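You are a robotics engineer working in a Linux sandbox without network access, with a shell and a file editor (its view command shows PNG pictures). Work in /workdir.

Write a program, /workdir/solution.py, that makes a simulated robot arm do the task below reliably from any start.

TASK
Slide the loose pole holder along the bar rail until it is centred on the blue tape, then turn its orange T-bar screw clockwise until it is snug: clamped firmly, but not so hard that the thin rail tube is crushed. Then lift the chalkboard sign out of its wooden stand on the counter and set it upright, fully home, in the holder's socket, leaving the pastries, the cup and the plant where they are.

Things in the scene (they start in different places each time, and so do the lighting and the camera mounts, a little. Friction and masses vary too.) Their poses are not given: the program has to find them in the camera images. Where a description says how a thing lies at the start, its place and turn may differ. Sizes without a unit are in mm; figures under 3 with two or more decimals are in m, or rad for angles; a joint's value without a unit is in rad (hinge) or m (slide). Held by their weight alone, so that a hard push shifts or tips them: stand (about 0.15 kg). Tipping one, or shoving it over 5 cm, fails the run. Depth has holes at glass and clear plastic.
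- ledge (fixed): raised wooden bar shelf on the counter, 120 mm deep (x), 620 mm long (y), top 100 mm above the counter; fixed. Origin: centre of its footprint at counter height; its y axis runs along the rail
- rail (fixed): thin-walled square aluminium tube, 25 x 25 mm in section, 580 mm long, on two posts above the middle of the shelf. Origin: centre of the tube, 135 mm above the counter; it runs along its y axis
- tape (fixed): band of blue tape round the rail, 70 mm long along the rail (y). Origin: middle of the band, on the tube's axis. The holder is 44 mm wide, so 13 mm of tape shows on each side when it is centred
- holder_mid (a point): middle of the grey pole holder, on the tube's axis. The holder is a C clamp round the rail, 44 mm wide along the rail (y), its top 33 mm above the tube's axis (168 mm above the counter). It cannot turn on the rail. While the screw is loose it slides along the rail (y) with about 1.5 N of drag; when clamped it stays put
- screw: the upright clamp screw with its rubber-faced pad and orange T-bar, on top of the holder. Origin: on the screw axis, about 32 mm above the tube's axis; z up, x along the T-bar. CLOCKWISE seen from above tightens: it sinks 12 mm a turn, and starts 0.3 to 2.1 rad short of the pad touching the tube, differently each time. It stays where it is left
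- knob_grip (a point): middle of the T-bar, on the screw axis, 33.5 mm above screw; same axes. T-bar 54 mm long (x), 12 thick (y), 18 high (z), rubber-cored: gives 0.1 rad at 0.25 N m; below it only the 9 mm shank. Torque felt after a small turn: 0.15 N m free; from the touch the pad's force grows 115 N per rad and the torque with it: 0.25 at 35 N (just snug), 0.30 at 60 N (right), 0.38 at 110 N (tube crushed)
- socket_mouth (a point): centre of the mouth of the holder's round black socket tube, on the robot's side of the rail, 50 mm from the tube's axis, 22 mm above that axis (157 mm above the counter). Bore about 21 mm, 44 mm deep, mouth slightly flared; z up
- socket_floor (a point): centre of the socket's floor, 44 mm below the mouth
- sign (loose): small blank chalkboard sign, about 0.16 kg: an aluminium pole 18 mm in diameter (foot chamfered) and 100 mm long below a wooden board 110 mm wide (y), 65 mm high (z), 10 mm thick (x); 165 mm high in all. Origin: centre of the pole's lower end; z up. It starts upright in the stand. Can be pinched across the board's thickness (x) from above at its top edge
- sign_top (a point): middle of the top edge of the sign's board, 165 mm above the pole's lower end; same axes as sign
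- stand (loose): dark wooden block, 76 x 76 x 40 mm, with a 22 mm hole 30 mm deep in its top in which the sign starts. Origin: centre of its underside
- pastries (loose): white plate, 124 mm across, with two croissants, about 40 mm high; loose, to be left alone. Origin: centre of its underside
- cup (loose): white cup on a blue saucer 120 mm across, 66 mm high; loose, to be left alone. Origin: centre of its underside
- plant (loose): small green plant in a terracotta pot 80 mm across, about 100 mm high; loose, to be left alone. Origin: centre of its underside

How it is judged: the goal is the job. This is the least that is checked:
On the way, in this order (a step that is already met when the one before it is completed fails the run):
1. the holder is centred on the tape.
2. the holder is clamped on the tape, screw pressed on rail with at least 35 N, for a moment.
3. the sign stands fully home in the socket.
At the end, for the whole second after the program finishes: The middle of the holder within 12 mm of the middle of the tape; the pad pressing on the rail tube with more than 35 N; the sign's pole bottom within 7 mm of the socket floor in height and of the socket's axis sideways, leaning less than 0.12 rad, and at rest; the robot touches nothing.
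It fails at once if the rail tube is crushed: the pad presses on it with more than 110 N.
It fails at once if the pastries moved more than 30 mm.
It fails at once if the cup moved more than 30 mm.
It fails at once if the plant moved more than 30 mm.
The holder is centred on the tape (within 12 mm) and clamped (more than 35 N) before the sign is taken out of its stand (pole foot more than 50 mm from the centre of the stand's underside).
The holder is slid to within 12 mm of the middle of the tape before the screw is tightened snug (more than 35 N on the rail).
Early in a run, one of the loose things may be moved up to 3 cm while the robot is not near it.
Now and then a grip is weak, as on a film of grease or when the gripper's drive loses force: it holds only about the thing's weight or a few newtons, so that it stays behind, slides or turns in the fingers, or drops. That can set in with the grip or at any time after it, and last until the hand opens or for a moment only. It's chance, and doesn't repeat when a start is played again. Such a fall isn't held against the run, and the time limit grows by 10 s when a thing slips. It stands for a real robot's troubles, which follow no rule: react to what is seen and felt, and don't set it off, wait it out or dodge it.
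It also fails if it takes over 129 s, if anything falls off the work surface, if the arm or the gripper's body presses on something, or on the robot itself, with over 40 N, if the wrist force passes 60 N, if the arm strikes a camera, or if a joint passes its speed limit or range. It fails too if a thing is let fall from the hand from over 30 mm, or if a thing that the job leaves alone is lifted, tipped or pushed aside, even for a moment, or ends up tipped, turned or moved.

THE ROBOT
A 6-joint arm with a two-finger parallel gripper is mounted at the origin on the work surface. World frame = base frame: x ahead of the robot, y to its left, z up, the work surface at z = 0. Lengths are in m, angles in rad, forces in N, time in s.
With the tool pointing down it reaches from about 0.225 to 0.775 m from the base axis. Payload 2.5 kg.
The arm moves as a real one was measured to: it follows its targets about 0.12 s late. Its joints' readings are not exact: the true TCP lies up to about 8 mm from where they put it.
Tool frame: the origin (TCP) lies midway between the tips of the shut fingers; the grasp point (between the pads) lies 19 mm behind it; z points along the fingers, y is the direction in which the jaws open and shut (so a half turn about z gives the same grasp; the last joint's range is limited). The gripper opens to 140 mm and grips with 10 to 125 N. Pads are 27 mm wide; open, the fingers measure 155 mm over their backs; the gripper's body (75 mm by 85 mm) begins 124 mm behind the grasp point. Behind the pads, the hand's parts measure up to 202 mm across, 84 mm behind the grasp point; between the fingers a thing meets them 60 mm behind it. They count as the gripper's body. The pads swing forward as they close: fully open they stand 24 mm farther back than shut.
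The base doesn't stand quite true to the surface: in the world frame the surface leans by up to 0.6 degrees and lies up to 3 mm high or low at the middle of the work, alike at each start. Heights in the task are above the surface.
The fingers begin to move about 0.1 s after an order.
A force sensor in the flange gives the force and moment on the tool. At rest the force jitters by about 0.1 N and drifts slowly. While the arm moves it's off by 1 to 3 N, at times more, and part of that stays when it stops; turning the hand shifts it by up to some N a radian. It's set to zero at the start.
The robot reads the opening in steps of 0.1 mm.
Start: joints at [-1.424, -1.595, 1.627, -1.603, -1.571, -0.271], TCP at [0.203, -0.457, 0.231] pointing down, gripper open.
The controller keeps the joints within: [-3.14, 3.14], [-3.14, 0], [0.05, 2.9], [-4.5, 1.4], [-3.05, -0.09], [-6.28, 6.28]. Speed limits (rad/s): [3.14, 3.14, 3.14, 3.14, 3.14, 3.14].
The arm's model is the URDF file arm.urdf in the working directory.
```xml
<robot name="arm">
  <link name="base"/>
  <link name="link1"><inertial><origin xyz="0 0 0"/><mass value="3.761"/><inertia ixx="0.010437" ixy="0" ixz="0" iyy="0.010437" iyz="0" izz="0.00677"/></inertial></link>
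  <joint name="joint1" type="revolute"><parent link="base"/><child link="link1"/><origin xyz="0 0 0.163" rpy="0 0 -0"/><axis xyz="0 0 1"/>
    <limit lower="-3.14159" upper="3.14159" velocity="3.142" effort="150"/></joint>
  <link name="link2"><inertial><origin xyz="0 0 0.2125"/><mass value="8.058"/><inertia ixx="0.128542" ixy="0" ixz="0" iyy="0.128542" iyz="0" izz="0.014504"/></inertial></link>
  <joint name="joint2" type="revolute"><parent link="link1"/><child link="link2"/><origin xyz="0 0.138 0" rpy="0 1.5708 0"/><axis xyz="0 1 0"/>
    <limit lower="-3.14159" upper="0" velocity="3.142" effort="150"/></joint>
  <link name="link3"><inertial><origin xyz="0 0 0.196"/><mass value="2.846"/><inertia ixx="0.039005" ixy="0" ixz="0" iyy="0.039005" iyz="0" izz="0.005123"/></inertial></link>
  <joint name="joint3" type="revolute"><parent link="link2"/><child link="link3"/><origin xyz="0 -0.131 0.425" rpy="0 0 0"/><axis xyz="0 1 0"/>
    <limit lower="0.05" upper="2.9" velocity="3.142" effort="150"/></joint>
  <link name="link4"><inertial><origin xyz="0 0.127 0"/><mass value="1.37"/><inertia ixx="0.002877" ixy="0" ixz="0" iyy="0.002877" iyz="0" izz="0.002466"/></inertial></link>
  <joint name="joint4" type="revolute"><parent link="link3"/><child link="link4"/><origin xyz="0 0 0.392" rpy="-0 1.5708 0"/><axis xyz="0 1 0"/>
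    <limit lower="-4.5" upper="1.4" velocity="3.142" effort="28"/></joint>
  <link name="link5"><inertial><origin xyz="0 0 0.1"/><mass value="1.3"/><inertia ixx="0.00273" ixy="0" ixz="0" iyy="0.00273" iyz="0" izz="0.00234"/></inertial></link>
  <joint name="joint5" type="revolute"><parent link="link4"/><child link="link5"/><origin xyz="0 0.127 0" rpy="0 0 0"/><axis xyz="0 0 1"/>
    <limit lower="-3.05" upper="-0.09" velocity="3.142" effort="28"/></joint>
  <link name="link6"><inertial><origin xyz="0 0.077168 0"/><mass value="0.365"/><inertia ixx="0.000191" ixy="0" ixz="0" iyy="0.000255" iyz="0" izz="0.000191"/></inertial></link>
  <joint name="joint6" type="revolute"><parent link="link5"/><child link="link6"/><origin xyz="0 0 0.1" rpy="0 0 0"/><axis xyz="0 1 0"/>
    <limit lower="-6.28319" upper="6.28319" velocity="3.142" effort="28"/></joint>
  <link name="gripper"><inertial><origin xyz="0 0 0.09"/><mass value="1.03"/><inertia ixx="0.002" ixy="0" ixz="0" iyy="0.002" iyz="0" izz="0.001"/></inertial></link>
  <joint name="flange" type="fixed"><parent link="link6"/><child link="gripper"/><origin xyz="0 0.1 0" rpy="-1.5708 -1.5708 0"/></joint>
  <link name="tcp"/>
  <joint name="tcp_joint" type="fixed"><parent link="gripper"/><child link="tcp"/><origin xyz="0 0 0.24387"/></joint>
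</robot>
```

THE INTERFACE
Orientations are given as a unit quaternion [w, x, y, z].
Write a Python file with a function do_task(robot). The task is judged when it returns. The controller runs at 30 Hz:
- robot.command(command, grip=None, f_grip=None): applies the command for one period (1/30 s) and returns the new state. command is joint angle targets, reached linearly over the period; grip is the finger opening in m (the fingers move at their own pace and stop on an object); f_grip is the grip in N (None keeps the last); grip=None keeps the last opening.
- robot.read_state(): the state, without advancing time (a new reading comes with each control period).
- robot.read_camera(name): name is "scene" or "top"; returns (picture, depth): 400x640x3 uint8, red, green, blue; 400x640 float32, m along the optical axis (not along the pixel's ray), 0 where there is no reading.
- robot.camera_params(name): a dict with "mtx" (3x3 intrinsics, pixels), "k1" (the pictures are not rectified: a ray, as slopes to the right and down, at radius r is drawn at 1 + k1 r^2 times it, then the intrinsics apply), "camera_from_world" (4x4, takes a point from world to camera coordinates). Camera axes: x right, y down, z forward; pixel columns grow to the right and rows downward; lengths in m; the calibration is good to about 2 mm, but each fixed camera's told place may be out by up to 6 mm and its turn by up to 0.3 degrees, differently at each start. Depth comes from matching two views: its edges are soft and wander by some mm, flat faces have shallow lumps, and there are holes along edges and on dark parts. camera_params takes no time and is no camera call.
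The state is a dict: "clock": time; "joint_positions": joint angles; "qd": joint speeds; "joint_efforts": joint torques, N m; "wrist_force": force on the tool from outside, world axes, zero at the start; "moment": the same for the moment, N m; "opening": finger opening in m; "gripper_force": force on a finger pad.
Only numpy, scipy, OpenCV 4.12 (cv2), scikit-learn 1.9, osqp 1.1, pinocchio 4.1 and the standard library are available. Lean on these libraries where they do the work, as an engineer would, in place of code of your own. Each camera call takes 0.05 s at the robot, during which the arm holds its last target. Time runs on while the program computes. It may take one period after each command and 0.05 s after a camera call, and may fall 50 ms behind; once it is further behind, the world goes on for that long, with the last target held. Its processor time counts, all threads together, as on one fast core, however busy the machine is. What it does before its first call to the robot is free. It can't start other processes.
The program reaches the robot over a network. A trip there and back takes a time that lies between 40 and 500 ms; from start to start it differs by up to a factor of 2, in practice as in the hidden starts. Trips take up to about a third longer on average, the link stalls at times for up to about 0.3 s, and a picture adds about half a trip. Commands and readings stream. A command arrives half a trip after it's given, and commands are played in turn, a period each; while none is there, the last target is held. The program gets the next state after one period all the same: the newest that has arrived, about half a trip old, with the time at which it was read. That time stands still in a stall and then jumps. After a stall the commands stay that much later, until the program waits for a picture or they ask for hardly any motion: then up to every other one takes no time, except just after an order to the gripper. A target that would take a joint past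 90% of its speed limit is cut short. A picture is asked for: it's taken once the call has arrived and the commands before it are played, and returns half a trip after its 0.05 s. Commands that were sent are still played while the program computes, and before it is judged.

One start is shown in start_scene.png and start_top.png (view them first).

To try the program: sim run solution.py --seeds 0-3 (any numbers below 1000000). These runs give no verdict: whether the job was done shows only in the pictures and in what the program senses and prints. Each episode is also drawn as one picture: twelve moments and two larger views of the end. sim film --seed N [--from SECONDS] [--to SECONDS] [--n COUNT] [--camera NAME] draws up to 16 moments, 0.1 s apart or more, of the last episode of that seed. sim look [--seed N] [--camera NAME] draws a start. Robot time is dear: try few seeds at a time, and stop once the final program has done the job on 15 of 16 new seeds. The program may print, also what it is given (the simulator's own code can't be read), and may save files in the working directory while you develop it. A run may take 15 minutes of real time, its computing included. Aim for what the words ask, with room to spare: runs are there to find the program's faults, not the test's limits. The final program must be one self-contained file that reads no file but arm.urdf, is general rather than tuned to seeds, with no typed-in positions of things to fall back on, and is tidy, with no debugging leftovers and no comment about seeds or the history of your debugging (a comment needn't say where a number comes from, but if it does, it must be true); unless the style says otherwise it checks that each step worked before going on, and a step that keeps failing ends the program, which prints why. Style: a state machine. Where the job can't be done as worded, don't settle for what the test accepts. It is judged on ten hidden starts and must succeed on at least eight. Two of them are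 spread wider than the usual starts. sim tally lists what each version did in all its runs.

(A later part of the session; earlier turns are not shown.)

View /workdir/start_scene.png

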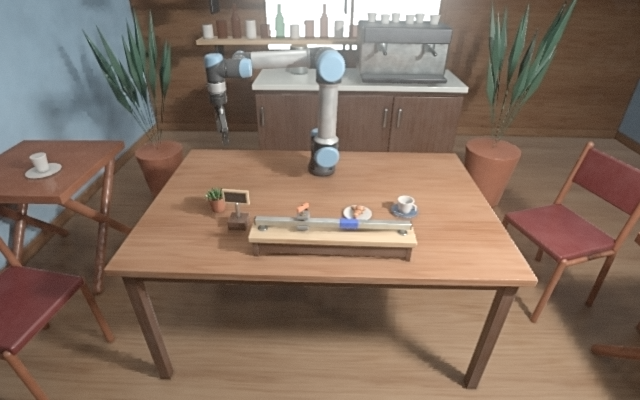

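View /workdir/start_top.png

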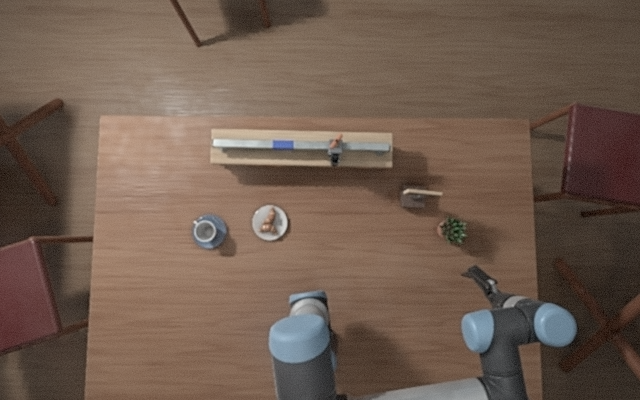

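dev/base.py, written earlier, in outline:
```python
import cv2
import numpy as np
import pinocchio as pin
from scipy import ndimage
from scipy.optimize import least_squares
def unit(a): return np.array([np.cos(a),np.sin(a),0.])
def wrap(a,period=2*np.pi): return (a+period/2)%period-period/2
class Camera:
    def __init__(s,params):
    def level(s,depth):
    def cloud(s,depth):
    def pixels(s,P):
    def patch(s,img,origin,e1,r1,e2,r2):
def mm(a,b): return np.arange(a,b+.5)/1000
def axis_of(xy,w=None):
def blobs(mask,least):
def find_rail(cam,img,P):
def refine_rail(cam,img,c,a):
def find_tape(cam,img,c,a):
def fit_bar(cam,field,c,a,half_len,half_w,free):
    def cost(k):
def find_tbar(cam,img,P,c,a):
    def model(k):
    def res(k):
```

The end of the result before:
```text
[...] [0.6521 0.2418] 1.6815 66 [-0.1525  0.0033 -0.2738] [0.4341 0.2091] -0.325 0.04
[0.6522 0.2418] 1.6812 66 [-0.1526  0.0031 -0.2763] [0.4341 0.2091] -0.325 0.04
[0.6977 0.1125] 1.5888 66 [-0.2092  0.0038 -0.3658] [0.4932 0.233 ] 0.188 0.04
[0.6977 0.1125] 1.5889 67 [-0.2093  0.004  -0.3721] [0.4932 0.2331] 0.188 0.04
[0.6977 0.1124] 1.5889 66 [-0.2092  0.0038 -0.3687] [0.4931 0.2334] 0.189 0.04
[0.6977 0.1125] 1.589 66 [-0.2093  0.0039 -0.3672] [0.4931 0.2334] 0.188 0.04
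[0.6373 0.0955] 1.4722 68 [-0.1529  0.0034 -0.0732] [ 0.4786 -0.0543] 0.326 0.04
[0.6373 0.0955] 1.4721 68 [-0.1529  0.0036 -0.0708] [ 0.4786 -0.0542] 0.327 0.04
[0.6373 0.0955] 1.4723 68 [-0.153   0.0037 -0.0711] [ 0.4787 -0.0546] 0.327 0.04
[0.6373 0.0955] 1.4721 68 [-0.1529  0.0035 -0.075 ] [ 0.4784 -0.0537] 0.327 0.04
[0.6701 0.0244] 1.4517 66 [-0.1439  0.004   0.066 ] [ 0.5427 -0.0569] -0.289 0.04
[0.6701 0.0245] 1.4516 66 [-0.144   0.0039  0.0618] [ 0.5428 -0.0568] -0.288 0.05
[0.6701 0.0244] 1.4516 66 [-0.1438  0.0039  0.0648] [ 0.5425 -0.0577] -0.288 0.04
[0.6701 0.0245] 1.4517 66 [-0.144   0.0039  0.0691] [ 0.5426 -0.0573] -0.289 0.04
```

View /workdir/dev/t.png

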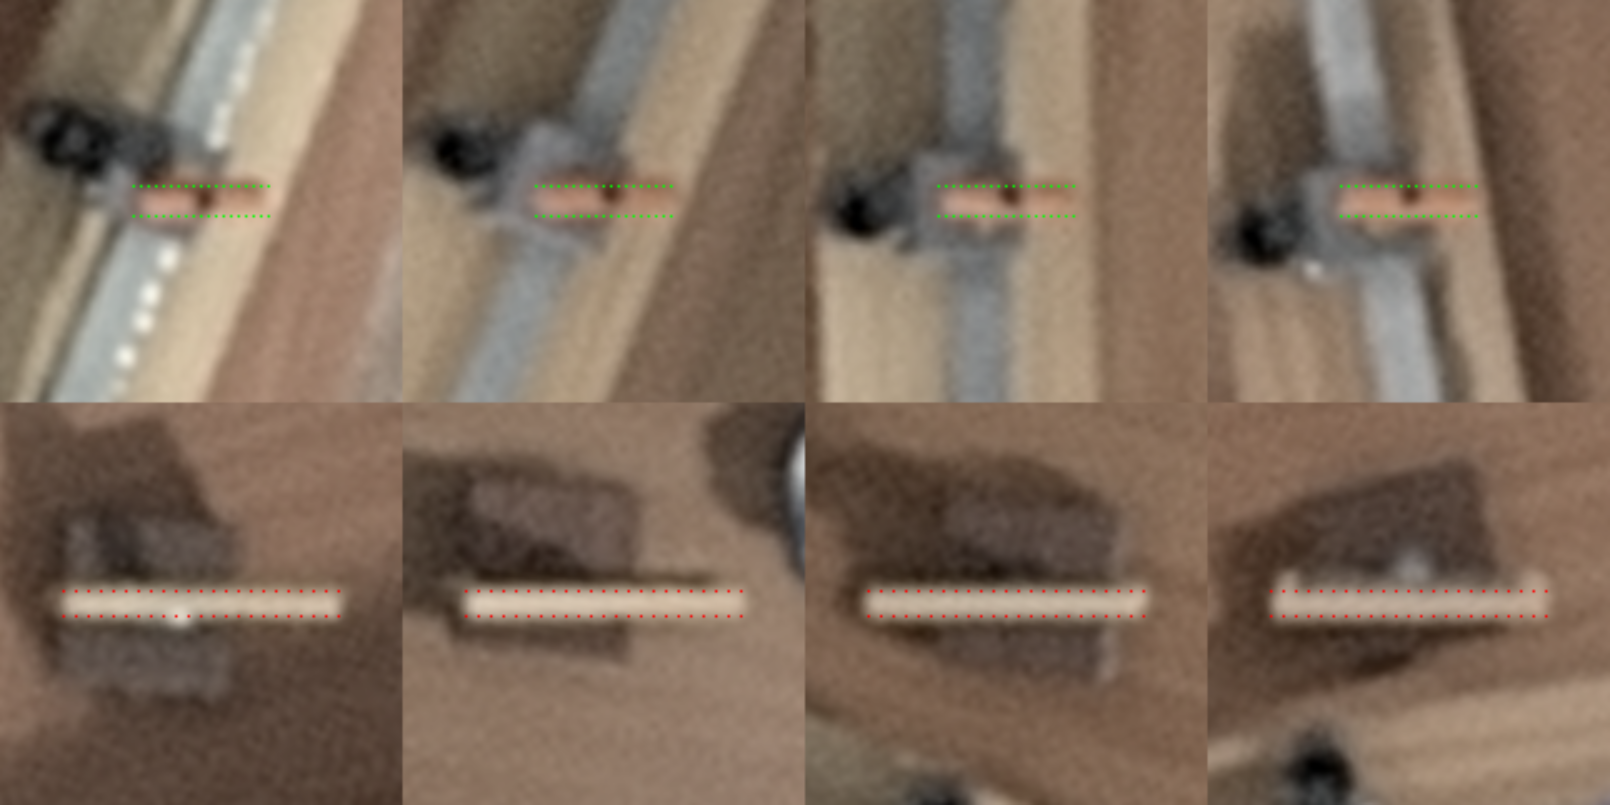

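```bash
cd /workdir; cat > dev/arm.py <<'E'
def down(yaw):
    c,s=np.cos(yaw),np.sin(yaw)
    return np.array([[c,s,0],[s,-c,0],[0,0,-1.]])
class Arm:
    def __init__(s,robot):
        s.robot=robot;s.m=pin.buildModelFromUrdf('arm.urdf');s.d=s.m.createData();s.f=s.m.getFrameId('tcp')
        s.st=robot.read_state();s.q=np.array(s.st['joint_positions']);s.p,R=s.fk(s.q);s.yaw=np.arctan2(R[1,0],R[0,0])
        s.grip=.14;s.force=10;s.log=[];s.tag=0
    def fk(s,q):
        pin.framesForwardKinematics(s.m,s.d,q);M=s.d.oMf[s.f];return M.translation.copy(),M.rotation.copy()
    def ik(s,p,R,q):
        for _ in range(30):
            pp,RR=s.fk(q);e=np.r_[p-pp,pin.log3(R@RR.T)]
            if np.linalg.norm(e)<1e-6:break
            J=pin.computeFrameJacobian(s.m,s.d,q,s.f,pin.LOCAL_WORLD_ALIGNED)
            q=q+J.T@np.linalg.solve(J@J.T+1e-6*np.eye(6),e)
        return q
    def step(s,p=None,yaw=None):
        if p is not None:s.p=np.array(p)
        if yaw is not None:s.yaw=yaw
        s.q=s.ik(s.p,down(s.yaw),s.q)
        t=s.st=s.robot.command(s.q,s.grip,s.force)
        pp,R=s.fk(t['joint_positions'])
        s.log.append(np.r_[t['clock'],s.tag,s.p,s.yaw,pp,s.yaw+wrap(np.arctan2(R[1,0],R[0,0])-s.yaw),t['wrist_force'],t['moment'],t['opening'],t['gripper_force'],s.grip])
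        return t
    def wait(s,T):
        for _ in range(int(T*30)):s.step()
    def move(s,p,yaw=None,v=.35,T=None):
        p0,y0=s.p.copy(),s.yaw;yaw=y0 if yaw is None else yaw
        T=T or max(.4,1.5*np.linalg.norm(p-p0)/v,abs(yaw-y0)/1.2);n=int(T*30)
        for i in range(1,n+1):
            x=i/n;x=x**3*(10-15*x+6*x*x);s.step(p0+(p-p0)*x,y0+(yaw-y0)*x)
    def F(s,n=6): return np.mean([l[10:16] for l in s.log[-n:]],0)
E
cat > dev/e1_main.py <<'E'
import pickle
def do_task(robot):
    cam=Camera(robot.camera_params('top'));arm=Arm(robot);pics={'tp':robot.camera_params('top'),'sp':robot.camera_params('scene')}
    try: run(robot,cam,arm,pics)
    finally:
        pics['log']=np.array(arm.log);pickle.dump(pics,open('data/e1_%d.pkl'%abs(cam.T[0,3]*1e6),'wb'))
def run(robot,cam,arm,pics):
    im,de=pics['t0']=robot.read_camera('top');pics['s0']=robot.read_camera('scene');im=im.astype(np.float32);cam.level(de)
    P=cam.cloud(de);c,a=find_rail(cam,im,P);c,a=refine_rail(cam,im,c,a)
    st,w=find_tape(cam,im,c,a);sb,ob,ab=find_tbar(cam,im,P,c,a)
    u,n=unit(a),unit(a-np.pi/2);tape=c+st*u;print(tape,a,sb-st,ab)
    arm.move(arm.p+UP*.04);arm.grip=.06
    arm.move(tape+UP*.26,a-np.pi,v=.45);arm.move(tape+UP*.130,v=.2);arm.tag=1;arm.wait(1);F0=arm.F()
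    for g in np.arange(.06,.015,-.001): arm.grip=g;arm.step()
    arm.wait(1);print('pinch',arm.st['opening'],(arm.F()-F0).round(2))
    arm.tag=2
    f=(arm.F()-F0)[:3]@n;p0=arm.p.copy();sg=np.sign(f)
    e=max(0,(arm.st['opening']-.025)/2)
    arm.move(p0+n*sg*(e+.003),T=2);arm.wait(.7)
    arm.move(p0+n*sg*(e-.002),T=2);arm.wait(.7)
    L=np.array(arm.log[-160:]);f=(L[:,10:13]-F0[:3])@n;x=(L[:,6:9]-p0)@n
    off=np.average(x,weights=np.exp(-f**2/4)+1e-9);print('off',off)
    arm.tag=3;arm.grip=.06;arm.wait(.4);arm.move(arm.p+UP*.1)
    c=c+off*n;tape=c+st*u;bar=c+sb*u
    arm.move(bar+UP*.235,ab);arm.tag=4;arm.wait(.7)
    arm.move(arm.p,ab-2.5,T=3);arm.wait(1);arm.move(arm.p,ab,T=2);arm.wait(.5)
    arm.move(bar+UP*.185,v=.1);arm.tag=5;arm.wait(1);F0=arm.F()
    for g in np.arange(.06,.004,-.001): arm.grip=g;arm.step()
    arm.wait(.8);arm.force=40;arm.wait(1);print('bar',arm.st['opening'],(arm.F()-F0).round(3))
    pics['s1']=robot.read_camera('scene')
    arm.tag=6;arm.move(tape+UP*.185,v=.08);arm.wait(1);print('slid',(arm.F()-F0).round(3))
    pics['s2']=robot.read_camera('scene');pics['t2']=robot.read_camera('top')
    arm.tag=7
    for i in range(330):
        d=.3/30
        arm.step(arm.p-UP*d*.012/2/np.pi,arm.yaw-d)
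        F=arm.F(4)-F0
        if abs(F[5])>.26 or np.linalg.norm(F[:3])>25:break
    arm.tag=8;arm.wait(1.5);print('turned',ab-arm.yaw,(arm.F()-F0).round(3))
    arm.grip=.06;arm.wait(1.5);print((arm.F()-F0).round(3))
    arm.move(arm.p+UP*.08);arm.move(np.array([.2,-.45,.27]),-1.15);pics['t3']=robot.read_camera('top');pics['s3']=robot.read_camera('scene')
E
cat dev/base.py dev/arm.py dev/e1_main.py > dev/e1.py; sim run dev/e1.py --seeds 0-1
cat > dev/plot.py <<'E'
import numpy as np,cv2
def plot(t,series,fn,W=1800,H=150,marks=()):
    out=[]
    for name,ys in series:
        im=np.full((H,W,3),255,np.uint8);ys=np.array(ys,float).reshape(len(t),-1) if np.ndim(ys)==1 else np.array(ys,float)
        lo,hi=np.nanmin(ys),np.nanmax(ys)+1e-9
        X=lambda x:(60+(np.array(x)-t[0])/(t[-1]-t[0])*(W-70))
        Y=lambda y:H-8-(np.array(y)-lo)/(hi-lo)*(H-16)
        st=10**np.floor(np.log10((hi-lo)/2));st*=(5 if (hi-lo)/st>14 else 2 if (hi-lo)/st>7 else 1)
        for v in np.arange(np.ceil(lo/st)*st,hi,st):
            cv2.line(im,(55,int(Y(v))),(W,int(Y(v))),(220,)*3);cv2.putText(im,'%.4g'%round(v,6),(2,int(Y(v))+4),0,.38,(0,0,0))
        for v in np.arange(np.ceil(t[0]),t[-1],1 if t[-1]-t[0]<45 else 2):
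            cv2.line(im,(int(X(v)),0),(int(X(v)),H),(232,)*3);cv2.putText(im,'%d'%v,(int(X(v)),H-2),0,.33,(90,)*3)
        for v in marks: cv2.line(im,(int(X(v)),0),(int(X(v)),H),(200,120,200))
        for k in range(ys.shape[1]):
            cv2.polylines(im,[(np.c_[X(t),Y(ys[:,k])]*16).astype(np.int32)],False,[(0,0,220),(0,150,0),(220,0,0),(0,0,0)][k%4],1,cv2.LINE_AA,4)
        cv2.putText(im,name,(70,14),0,.5,(0,0,0));im[-1]=0;out.append(im)
    cv2.imwrite(fn,np.vstack(out))
def show(L,fn,t0=0,t1=999):
    L=L[(L[:,0]>=t0)&(L[:,0]<=t1)]
    plot(L[:,0],[('cmd-meas mm',np.clip((L[:,2:5]-L[:,6:9])*1000,-6,6)),('pos',L[:,6:9]),('yaw',L[:,[5,9]]),('F',L[:,10:13]),('Mxy',L[:,13:15]),('Mz',L[:,15]),('open',L[:,[16,18]]*1000),('gf',L[:,17])],fn,marks=L[1:,0][np.diff(L[:,1])!=0])
if __name__=='__main__':
    import sys,pickle
    show(pickle.load(open(sys.argv[1],'rb'))['log'],sys.argv[2],*map(float,sys.argv[3:]))
E
python3 dev/plot.py data/e1_9055.pkl dev/t.png;python3 dev/plot.py data/e1_12741.pkl dev/s.png; ls pics
```

View /workdir/dev/t.png

View /workdir/dev/s.png

```text
seed 0: ran (50.93 s)
  peaks (forces smoothed over 0.04 s; joint_speed as a share of its limit): {'wrist_N': 43.72, 'joint_speed': 0.8}
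  printed:
    [0.67009671 0.02442896 0.        ] 1.451702103685163 -0.143949540548031 0.06602151890632513
    pinch 0.033891000000000004 [-17.84   0.97  11.39   0.4    6.37   0.12]
    off -0.006926673526055346
    bar 0.009724 [-0.409 -0.612  2.059 -0.312  0.124  0.037]
    slid [-2.879 -2.264 -4.004 -0.478  1.093  0.028]
    turned 2.2199999999999984 [16.993 -1.755 -3.129 -0.521 -2.902  0.357]
    [ 9.346 -1.217 -0.299 -0.051 -0.315 -0.038]
seed 1: ran (48.05 s)
  peaks (forces smoothed over 0.04 s; joint_speed as a share of its limit): {'wrist_N': 26.94, 'joint_speed': 0.83}
  printed:
    [0.65214296 0.24182028 0.        ] 1.6813258935775568 -0.15269508444050633 -0.27479503813452855
    pinch 0.024310000000000002 [ 9.55  2.1  -3.62  0.66 -3.1   0.02]
    off 0.001343655256074922
    bar 0.009581000000000001 [-3.554 -1.702  2.347 -0.667  1.283 -0.135]
    slid [-1.318 -1.846 -4.974 -0.641  0.37  -0.134]
    turned 1.5300000000000014 [ 3.545 -2.108 -2.313  0.1   -2.349  0.315]
    [-3.15  -3.242  0.125 -0.026  0.021 -0.074]
seed 0 drawn, picture: /workdir/pics/film_6_0.png
seed 1 drawn, picture: /workdir/pics/film_6_1.png
2 run
film_6_0.png
film_6_1.png
```

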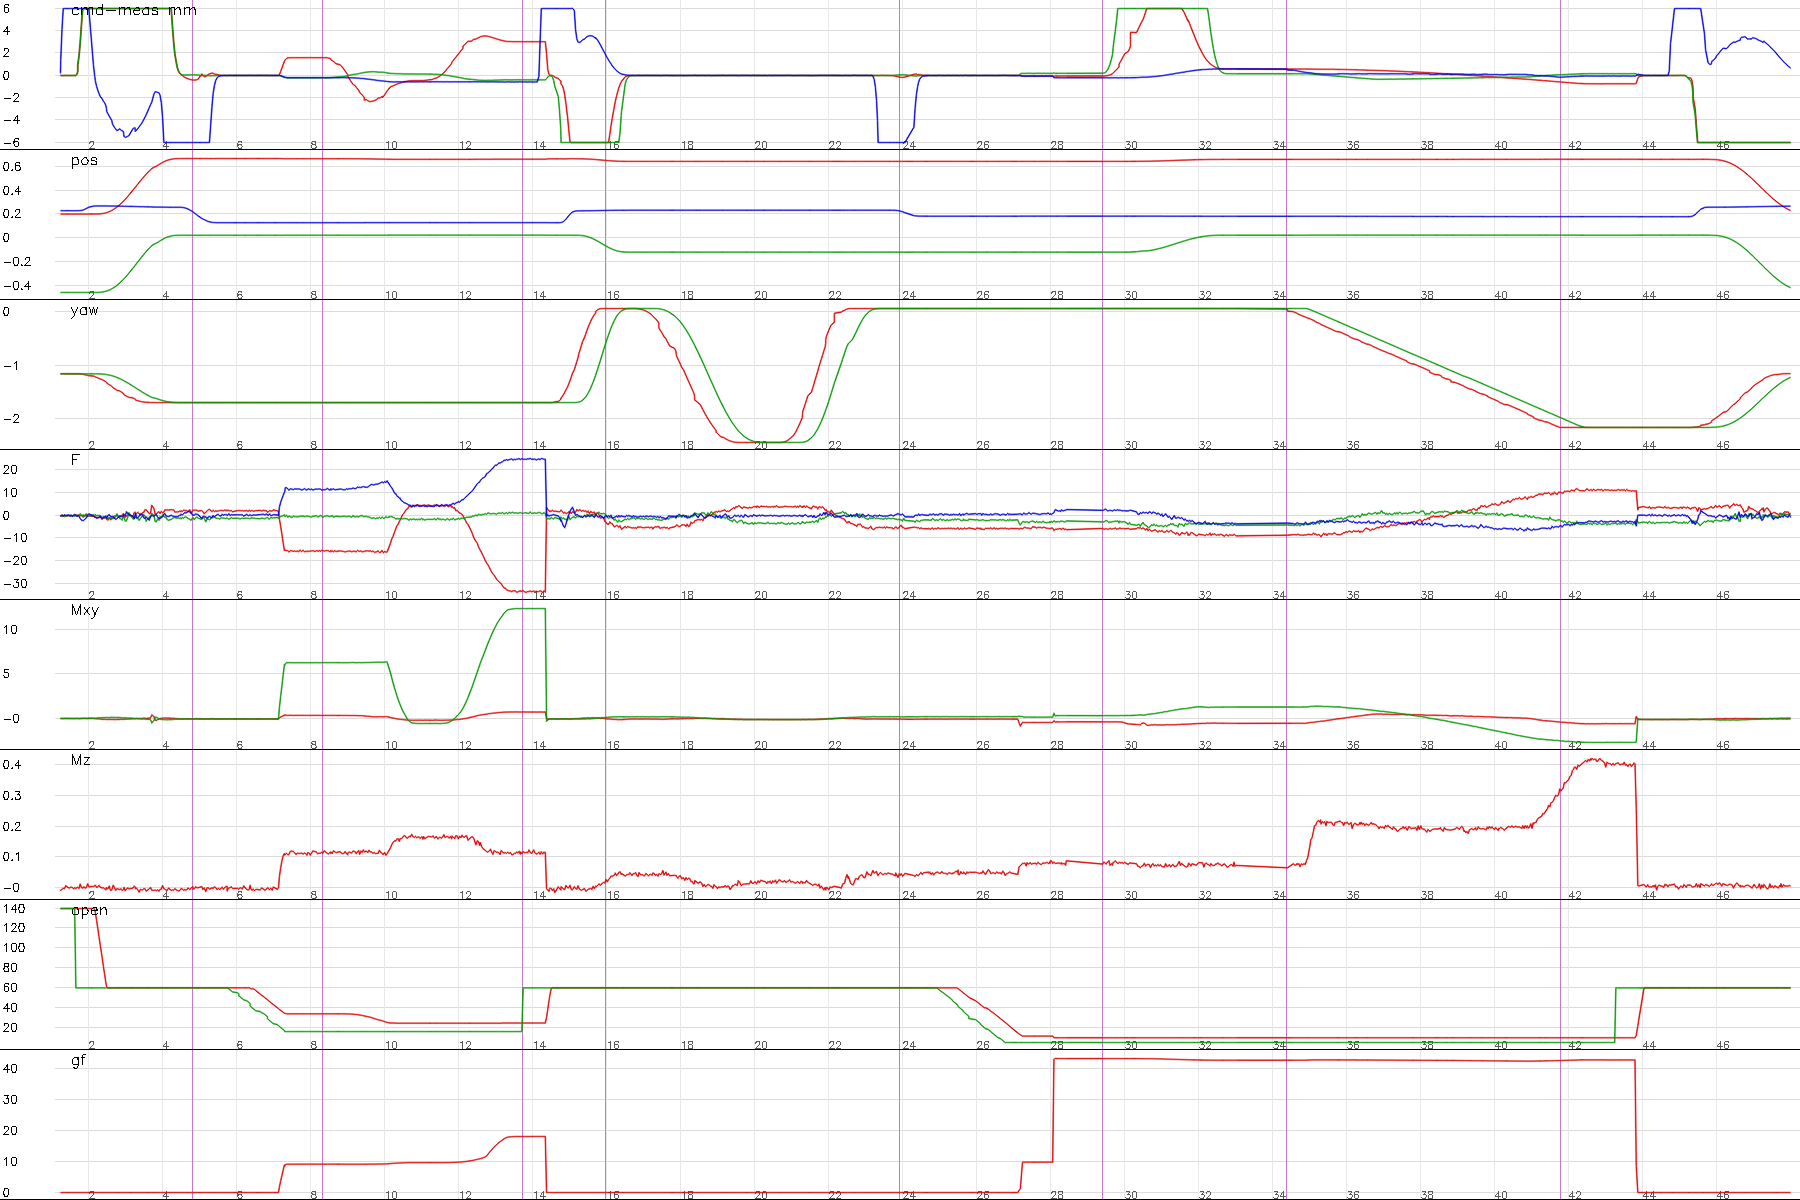

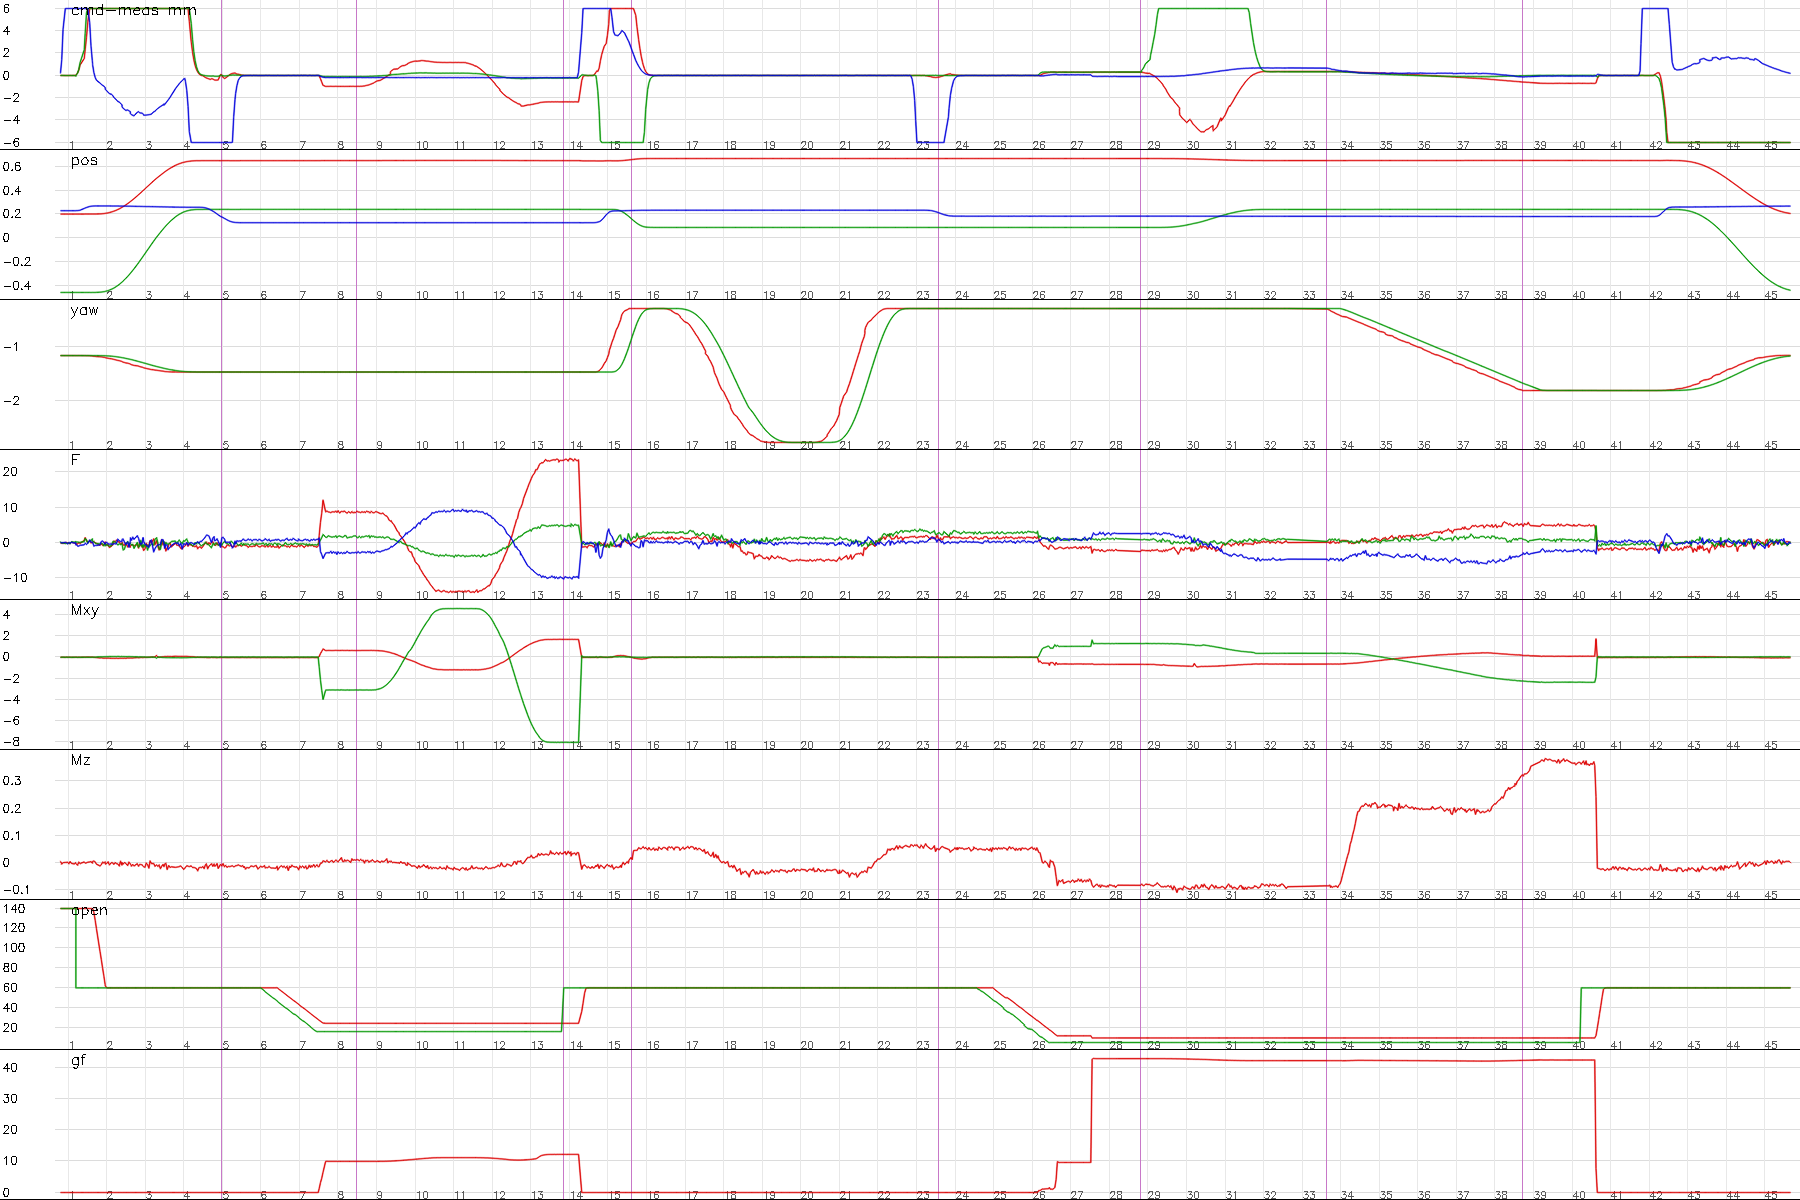

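```bash
cd /workdir; cat > dev/a1.py <<'E'
import sys;sys.path.insert(0,'dev')
from base import *
import pickle
np.set_printoptions(suppress=True,linewidth=200,precision=3)
rows=[]
for f in ('data/e1_9055.pkl','data/e1_12741.pkl'):
    d=pickle.load(open(f,'rb'));L=d['log']
    M=L[L[:,1]==4];M=M[:140]
    print('free');print(M[::10][:,[0,9,10,11,12,13,14,15]])
    M=L[(L[:,1]==7)|(L[:,1]==8)][:-140]
    print(M[::4][:,[0,9,10,11,12,13,14,15,16,17]][np.r_[0:10,-42:-8]])
    r=[]
    for k in ('s1','s2','s3'):
        r.append(cv2.resize(d[k][0][170:260,270:390,::-1],None,fx=5,fy=5,interpolation=cv2.INTER_CUBIC))
    rows.append(np.hstack(r))
cv2.imwrite('dev/t.png',np.vstack(rows))
E
python3 dev/a1.py
```

View /workdir/dev/t.png

View /workdir/pics/film_6_0.png

```text
free
[[15.983 -0.561 -2.885  0.227 -0.072 -0.019  0.13   0.027]
 [16.325 -0.027 -5.049 -1.99   0.112 -0.122  0.204  0.051]
 [16.65   0.065 -5.244 -1.369 -0.218 -0.063  0.193  0.047]
 [16.992  0.066 -5.258 -1.589 -0.267 -0.066  0.187  0.04 ]
 [17.317  0.065 -4.97  -1.693 -0.524 -0.062  0.192  0.041]
 [17.55   0.039 -5.128 -1.546 -1.086 -0.085  0.193  0.042]
 [17.958 -0.159 -4.823 -0.338  0.473 -0.039  0.164  0.038]
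 [18.308 -0.531 -3.33  -0.449  0.115 -0.01   0.132  0.021]
 [18.667 -1.049 -0.927  0.425 -0.978  0.02   0.043  0.004]
 [18.958 -1.498  1.77   0.166  0.089 -0.023 -0.046  0.004]
 [19.333 -2.     2.254 -2.189 -1.14  -0.076 -0.078 -0.005]
 [19.6   -2.248  4.076 -2.345 -0.451 -0.083 -0.115  0.016]
 [20.    -2.418  3.951 -3.223  0.101 -0.12  -0.113  0.02 ]
 [20.325 -2.434  4.079 -3.266 -0.084 -0.12  -0.116  0.014]]
[[34.392  0.066 -8.646 -4.113 -3.275 -0.537  1.299  0.066  0.01  42.727]
 [34.392  0.066 -8.646 -4.113 -3.275 -0.537  1.299  0.066  0.01  42.727]
 [34.65   0.066 -8.459 -4.372 -3.243 -0.54   1.298  0.079  0.01  42.727]
 [34.767  0.066 -8.557 -4.024 -3.649 -0.546  1.296  0.078  0.01  42.727]
 [34.908  0.063 -8.54  -3.941 -3.294 -0.533  1.301  0.089  0.01  42.733]
 [35.058  0.028 -8.391 -3.452 -3.12  -0.441  1.367  0.164  0.01  42.811]
 [35.158 -0.    -8.135 -3.636 -3.118 -0.393  1.391  0.205  0.01  42.827]
 [35.283 -0.038 -9.094 -2.486 -2.556 -0.32   1.386  0.222  0.01  42.825]
 [35.4   -0.073 -8.289 -2.801 -3.06  -0.268  1.358  0.216  0.01  42.822]
 [35.525 -0.11  -8.009 -2.611 -2.091 -0.186  1.337  0.214  0.01  42.818]
 [37.858 -0.809 -3.062  1.319 -3.397  0.415  0.308  0.196  0.01  42.696]
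 [37.992 -0.848 -1.923  1.849 -3.916  0.416  0.226  0.202  0.01  42.687]
 [38.125 -0.887 -1.778  0.36  -3.392  0.367  0.133  0.186  0.01  42.679]
 [38.233 -0.92  -0.839  0.721 -3.444  0.363  0.023  0.185  0.01  42.673]
 [38.3   -0.94  -0.554  1.806 -4.373  0.367 -0.009  0.191  0.01  42.669]
 [38.525 -1.007 -0.006  1.689 -3.895  0.357 -0.171  0.197  0.01  42.659]
 [38.6   -1.03  -0.628  1.483 -4.743  0.326 -0.212  0.185  0.01  42.656]
 [38.775 -1.082  0.811  1.051 -4.306  0.299 -0.359  0.189  0.01  42.646]
 [38.808 -1.092  0.623  1.245 -4.526  0.296 -0.385  0.189  0.01  42.644]
 [39.033 -1.16   1.54   1.066 -4.782  0.285 -0.577  0.192  0.01  42.621]
 [39.167 -1.198  1.507  1.94  -4.85   0.282 -0.687  0.184  0.01  42.607]
 [39.275 -1.224  2.323  1.008 -4.964  0.238 -0.766  0.178  0.01  42.592]
 [39.442 -1.273  2.973  0.675 -4.636  0.217 -0.902  0.192  0.01  42.567]
 [39.55  -1.305  3.399  1.128 -5.516  0.224 -0.989  0.199  0.01  42.555]
 [39.725 -1.357  4.471  0.815 -5.136  0.191 -1.144  0.191  0.01  42.537]
 [39.817 -1.385  4.125  0.68  -4.977  0.191 -1.228  0.194  0.01  42.527]
 [39.95  -1.425  4.933  0.835 -5.681  0.174 -1.327  0.195  0.01  42.513]
 [40.083 -1.465  4.714  0.184 -6.122  0.139 -1.437  0.188  0.01  42.5  ]
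 [40.183 -1.495  6.165  0.799 -5.951  0.133 -1.542  0.195  0.01  42.49 ]
 [40.392 -1.557  5.959  0.471 -5.756  0.101 -1.712  0.199  0.01  42.468]
 [40.525 -1.598  7.101  0.153 -5.689  0.068 -1.816  0.199  0.01  42.455]
 [40.658 -1.638  7.982 -0.325 -5.682  0.068 -1.94   0.199  0.01  42.441]
 [40.783 -1.675  7.803 -0.451 -6.706  0.034 -2.04   0.194  0.01  42.428]
 [40.875 -1.703  7.23  -0.102 -5.456  0.029 -2.107  0.202  0.01  42.419]
 [41.    -1.74   8.184 -0.69  -6.399 -0.046 -2.201  0.195  0.01  42.423]
 [41.075 -1.763  8.56  -0.701 -6.22  -0.074 -2.242  0.213  0.01  42.432]
 [41.258 -1.818  9.557 -1.261 -5.524 -0.2   -2.338  0.233  0.01  42.473]
 [41.45  -1.875 10.18  -1.899 -5.465 -0.281 -2.418  0.269  0.01  42.525]
 [41.575 -1.913  9.513 -1.895 -5.272 -0.328 -2.455  0.284  0.01  42.562]
 [41.717 -1.955 10.399 -1.891 -4.986 -0.382 -2.497  0.304  0.01  42.601]
 [41.842 -1.993  9.896 -2.839 -4.516 -0.439 -2.548  0.325  0.01  42.643]
 [41.992 -2.038 10.772 -2.707 -3.894 -0.483 -2.587  0.354  0.01  42.698]
 [42.125 -2.077 11.112 -3.223 -3.415 -0.513 -2.637  0.387  0.01  42.744]
 [42.142 -2.082 10.904 -3.085 -3.981 -0.509 -2.635  0.394  0.01  42.748]]
free
[[15.617 -0.8    0.016  1.147 -0.097 -0.024  0.008  0.013]
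 [15.967 -0.303  1.222  1.868  0.574 -0.137 -0.015  0.057]
 [16.308 -0.275  1.162  2.896  0.193  0.008  0.006  0.059]
 [16.608 -0.275  1.119  2.965  0.204  0.004  0.005  0.056]
 [16.9   -0.281  1.604  3.021 -0.033  0.005  0.007  0.054]
 [17.308 -0.411  1.918  2.607 -0.955  0.009  0.016  0.049]
 [17.65  -0.71   0.522  1.043 -0.247 -0.007  0.01   0.026]
 [17.933 -1.066  0.222  2.172  0.087 -0.011  0.015  0.002]
 [18.258 -1.558 -0.098  0.32   0.268 -0.009  0.015 -0.008]
 [18.617 -2.09  -2.559  0.547  0.014 -0.014  0.025 -0.039]
 [18.942 -2.422 -3.659  0.004 -0.255 -0.01   0.028 -0.028]
 [19.3   -2.688 -4.383  1.165 -0.692 -0.001  0.029 -0.032]
 [19.633 -2.769 -4.806  1.355 -0.325  0.001  0.038 -0.035]
 [19.908 -2.775 -4.878  0.929 -0.352 -0.003  0.038 -0.025]]
[[33.633 -0.275  0.135  0.387 -4.655 -0.641  0.371 -0.083  0.01  42.261]
 [33.733 -0.275 -0.071  0.778 -4.658 -0.636  0.383 -0.084  0.01  42.261]
 [33.842 -0.275 -0.071  1.138 -4.757 -0.636  0.37  -0.085  0.01  42.261]
 [33.967 -0.277  0.38   0.316 -4.918 -0.636  0.379 -0.077  0.01  42.263]
 [34.167 -0.318  0.459  0.549 -4.436 -0.596  0.367  0.027  0.01  42.267]
 [34.3   -0.356 -0.15   0.065 -3.372 -0.568  0.347  0.105  0.01  42.317]
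 [34.433 -0.396  0.435  0.173 -3.128 -0.537  0.342  0.189  0.01  42.373]
 [34.575 -0.439  0.334  0.573 -2.385 -0.482  0.27   0.208  0.01  42.362]
 [34.7   -0.472  0.504  0.339 -3.206 -0.427  0.217  0.21   0.01  42.345]
 [34.842 -0.514  1.011  0.246 -3.448 -0.369  0.134  0.217  0.01  42.336]
 [35.467 -0.701  1.119  1.077 -3.189 -0.116 -0.243  0.193  0.01  42.295]
 [35.617 -0.746  1.997  0.998 -3.927 -0.06  -0.342  0.203  0.01  42.286]
 [35.783 -0.796  1.988  0.439 -3.333 -0.013 -0.459  0.203  0.01  42.275]
 [35.892 -0.828  1.702  0.907 -3.864  0.032 -0.528  0.197  0.01  42.268]
 [36.05  -0.876  2.335  1.138 -4.179  0.082 -0.635  0.197  0.01  42.257]
 [36.15  -0.906  2.21   1.217 -4.914  0.113 -0.703  0.198  0.01  42.249]
 [36.283 -0.946  2.531  1.594 -4.626  0.149 -0.803  0.197  0.01  42.239]
 [36.4   -0.981  3.081  0.73  -4.387  0.179 -0.892  0.2    0.01  42.229]
 [36.575 -1.033  3.263  1.109 -4.659  0.23  -1.015  0.207  0.01  42.215]
 [36.708 -1.072  3.479  1.049 -4.428  0.249 -1.108  0.193  0.01  42.204]
 [36.85  -1.111  3.449  1.352 -5.023  0.282 -1.196  0.181  0.01  42.192]
 [36.933 -1.136  3.776  1.723 -4.696  0.294 -1.263  0.203  0.01  42.186]
 [37.117 -1.191  3.844  1.552 -5.789  0.336 -1.396  0.203  0.01  42.17 ]
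 [37.217 -1.221  4.24   1.033 -5.651  0.34  -1.469  0.197  0.01  42.161]
 [37.367 -1.266  4.338  2.465 -5.163  0.373 -1.583  0.193  0.01  42.149]
 [37.517 -1.311  4.62   1.44  -5.113  0.388 -1.686  0.195  0.01  42.136]
 [37.608 -1.338  4.853  1.815 -5.553  0.402 -1.747  0.185  0.01  42.128]
 [37.775 -1.388  5.022  1.572 -5.957  0.416 -1.872  0.19   0.01  42.128]
 [37.908 -1.428  5.131  1.938 -5.128  0.397 -1.938  0.206  0.01  42.142]
 [38.042 -1.468  4.308  1.498 -5.326  0.358 -2.01   0.224  0.01  42.167]
 [38.158 -1.503  4.597  1.386 -5.01   0.317 -2.049  0.242  0.01  42.194]
 [38.308 -1.548  5.497  0.232 -4.753  0.287 -2.113  0.267  0.01  42.234]
 [38.433 -1.586  4.95   0.82  -4.006  0.251 -2.158  0.277  0.01  42.272]
 [38.533 -1.616  5.236  1.223 -3.766  0.227 -2.187  0.288  0.01  42.299]
 [38.708 -1.668  4.814  1.027 -3.316  0.164 -2.228  0.323  0.01  42.356]
 [38.817 -1.697  5.19   0.6   -2.671  0.167 -2.275  0.329  0.01  42.385]
 [38.917 -1.724  4.883  0.665 -3.071  0.137 -2.295  0.356  0.01  42.419]
 [38.917 -1.724  4.883  0.665 -3.071  0.137 -2.295  0.356  0.01  42.419]
 [39.225 -1.8    5.256  0.786 -1.736  0.101 -2.349  0.377  0.01  42.474]
 [39.358 -1.804  4.929  0.923 -2.421  0.099 -2.359  0.379  0.01  42.478]
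 [39.492 -1.804  4.801  0.62  -2.448  0.093 -2.356  0.375  0.01  42.481]
 [39.633 -1.805  5.37   0.836 -2.246  0.099 -2.343  0.38   0.01  42.474]
 [39.733 -1.805  4.928  1.094 -2.525  0.098 -2.341  0.376  0.01  42.474]
 [39.85  -1.805  5.204  0.852 -2.454  0.088 -2.344  0.378  0.01  42.474]]
```

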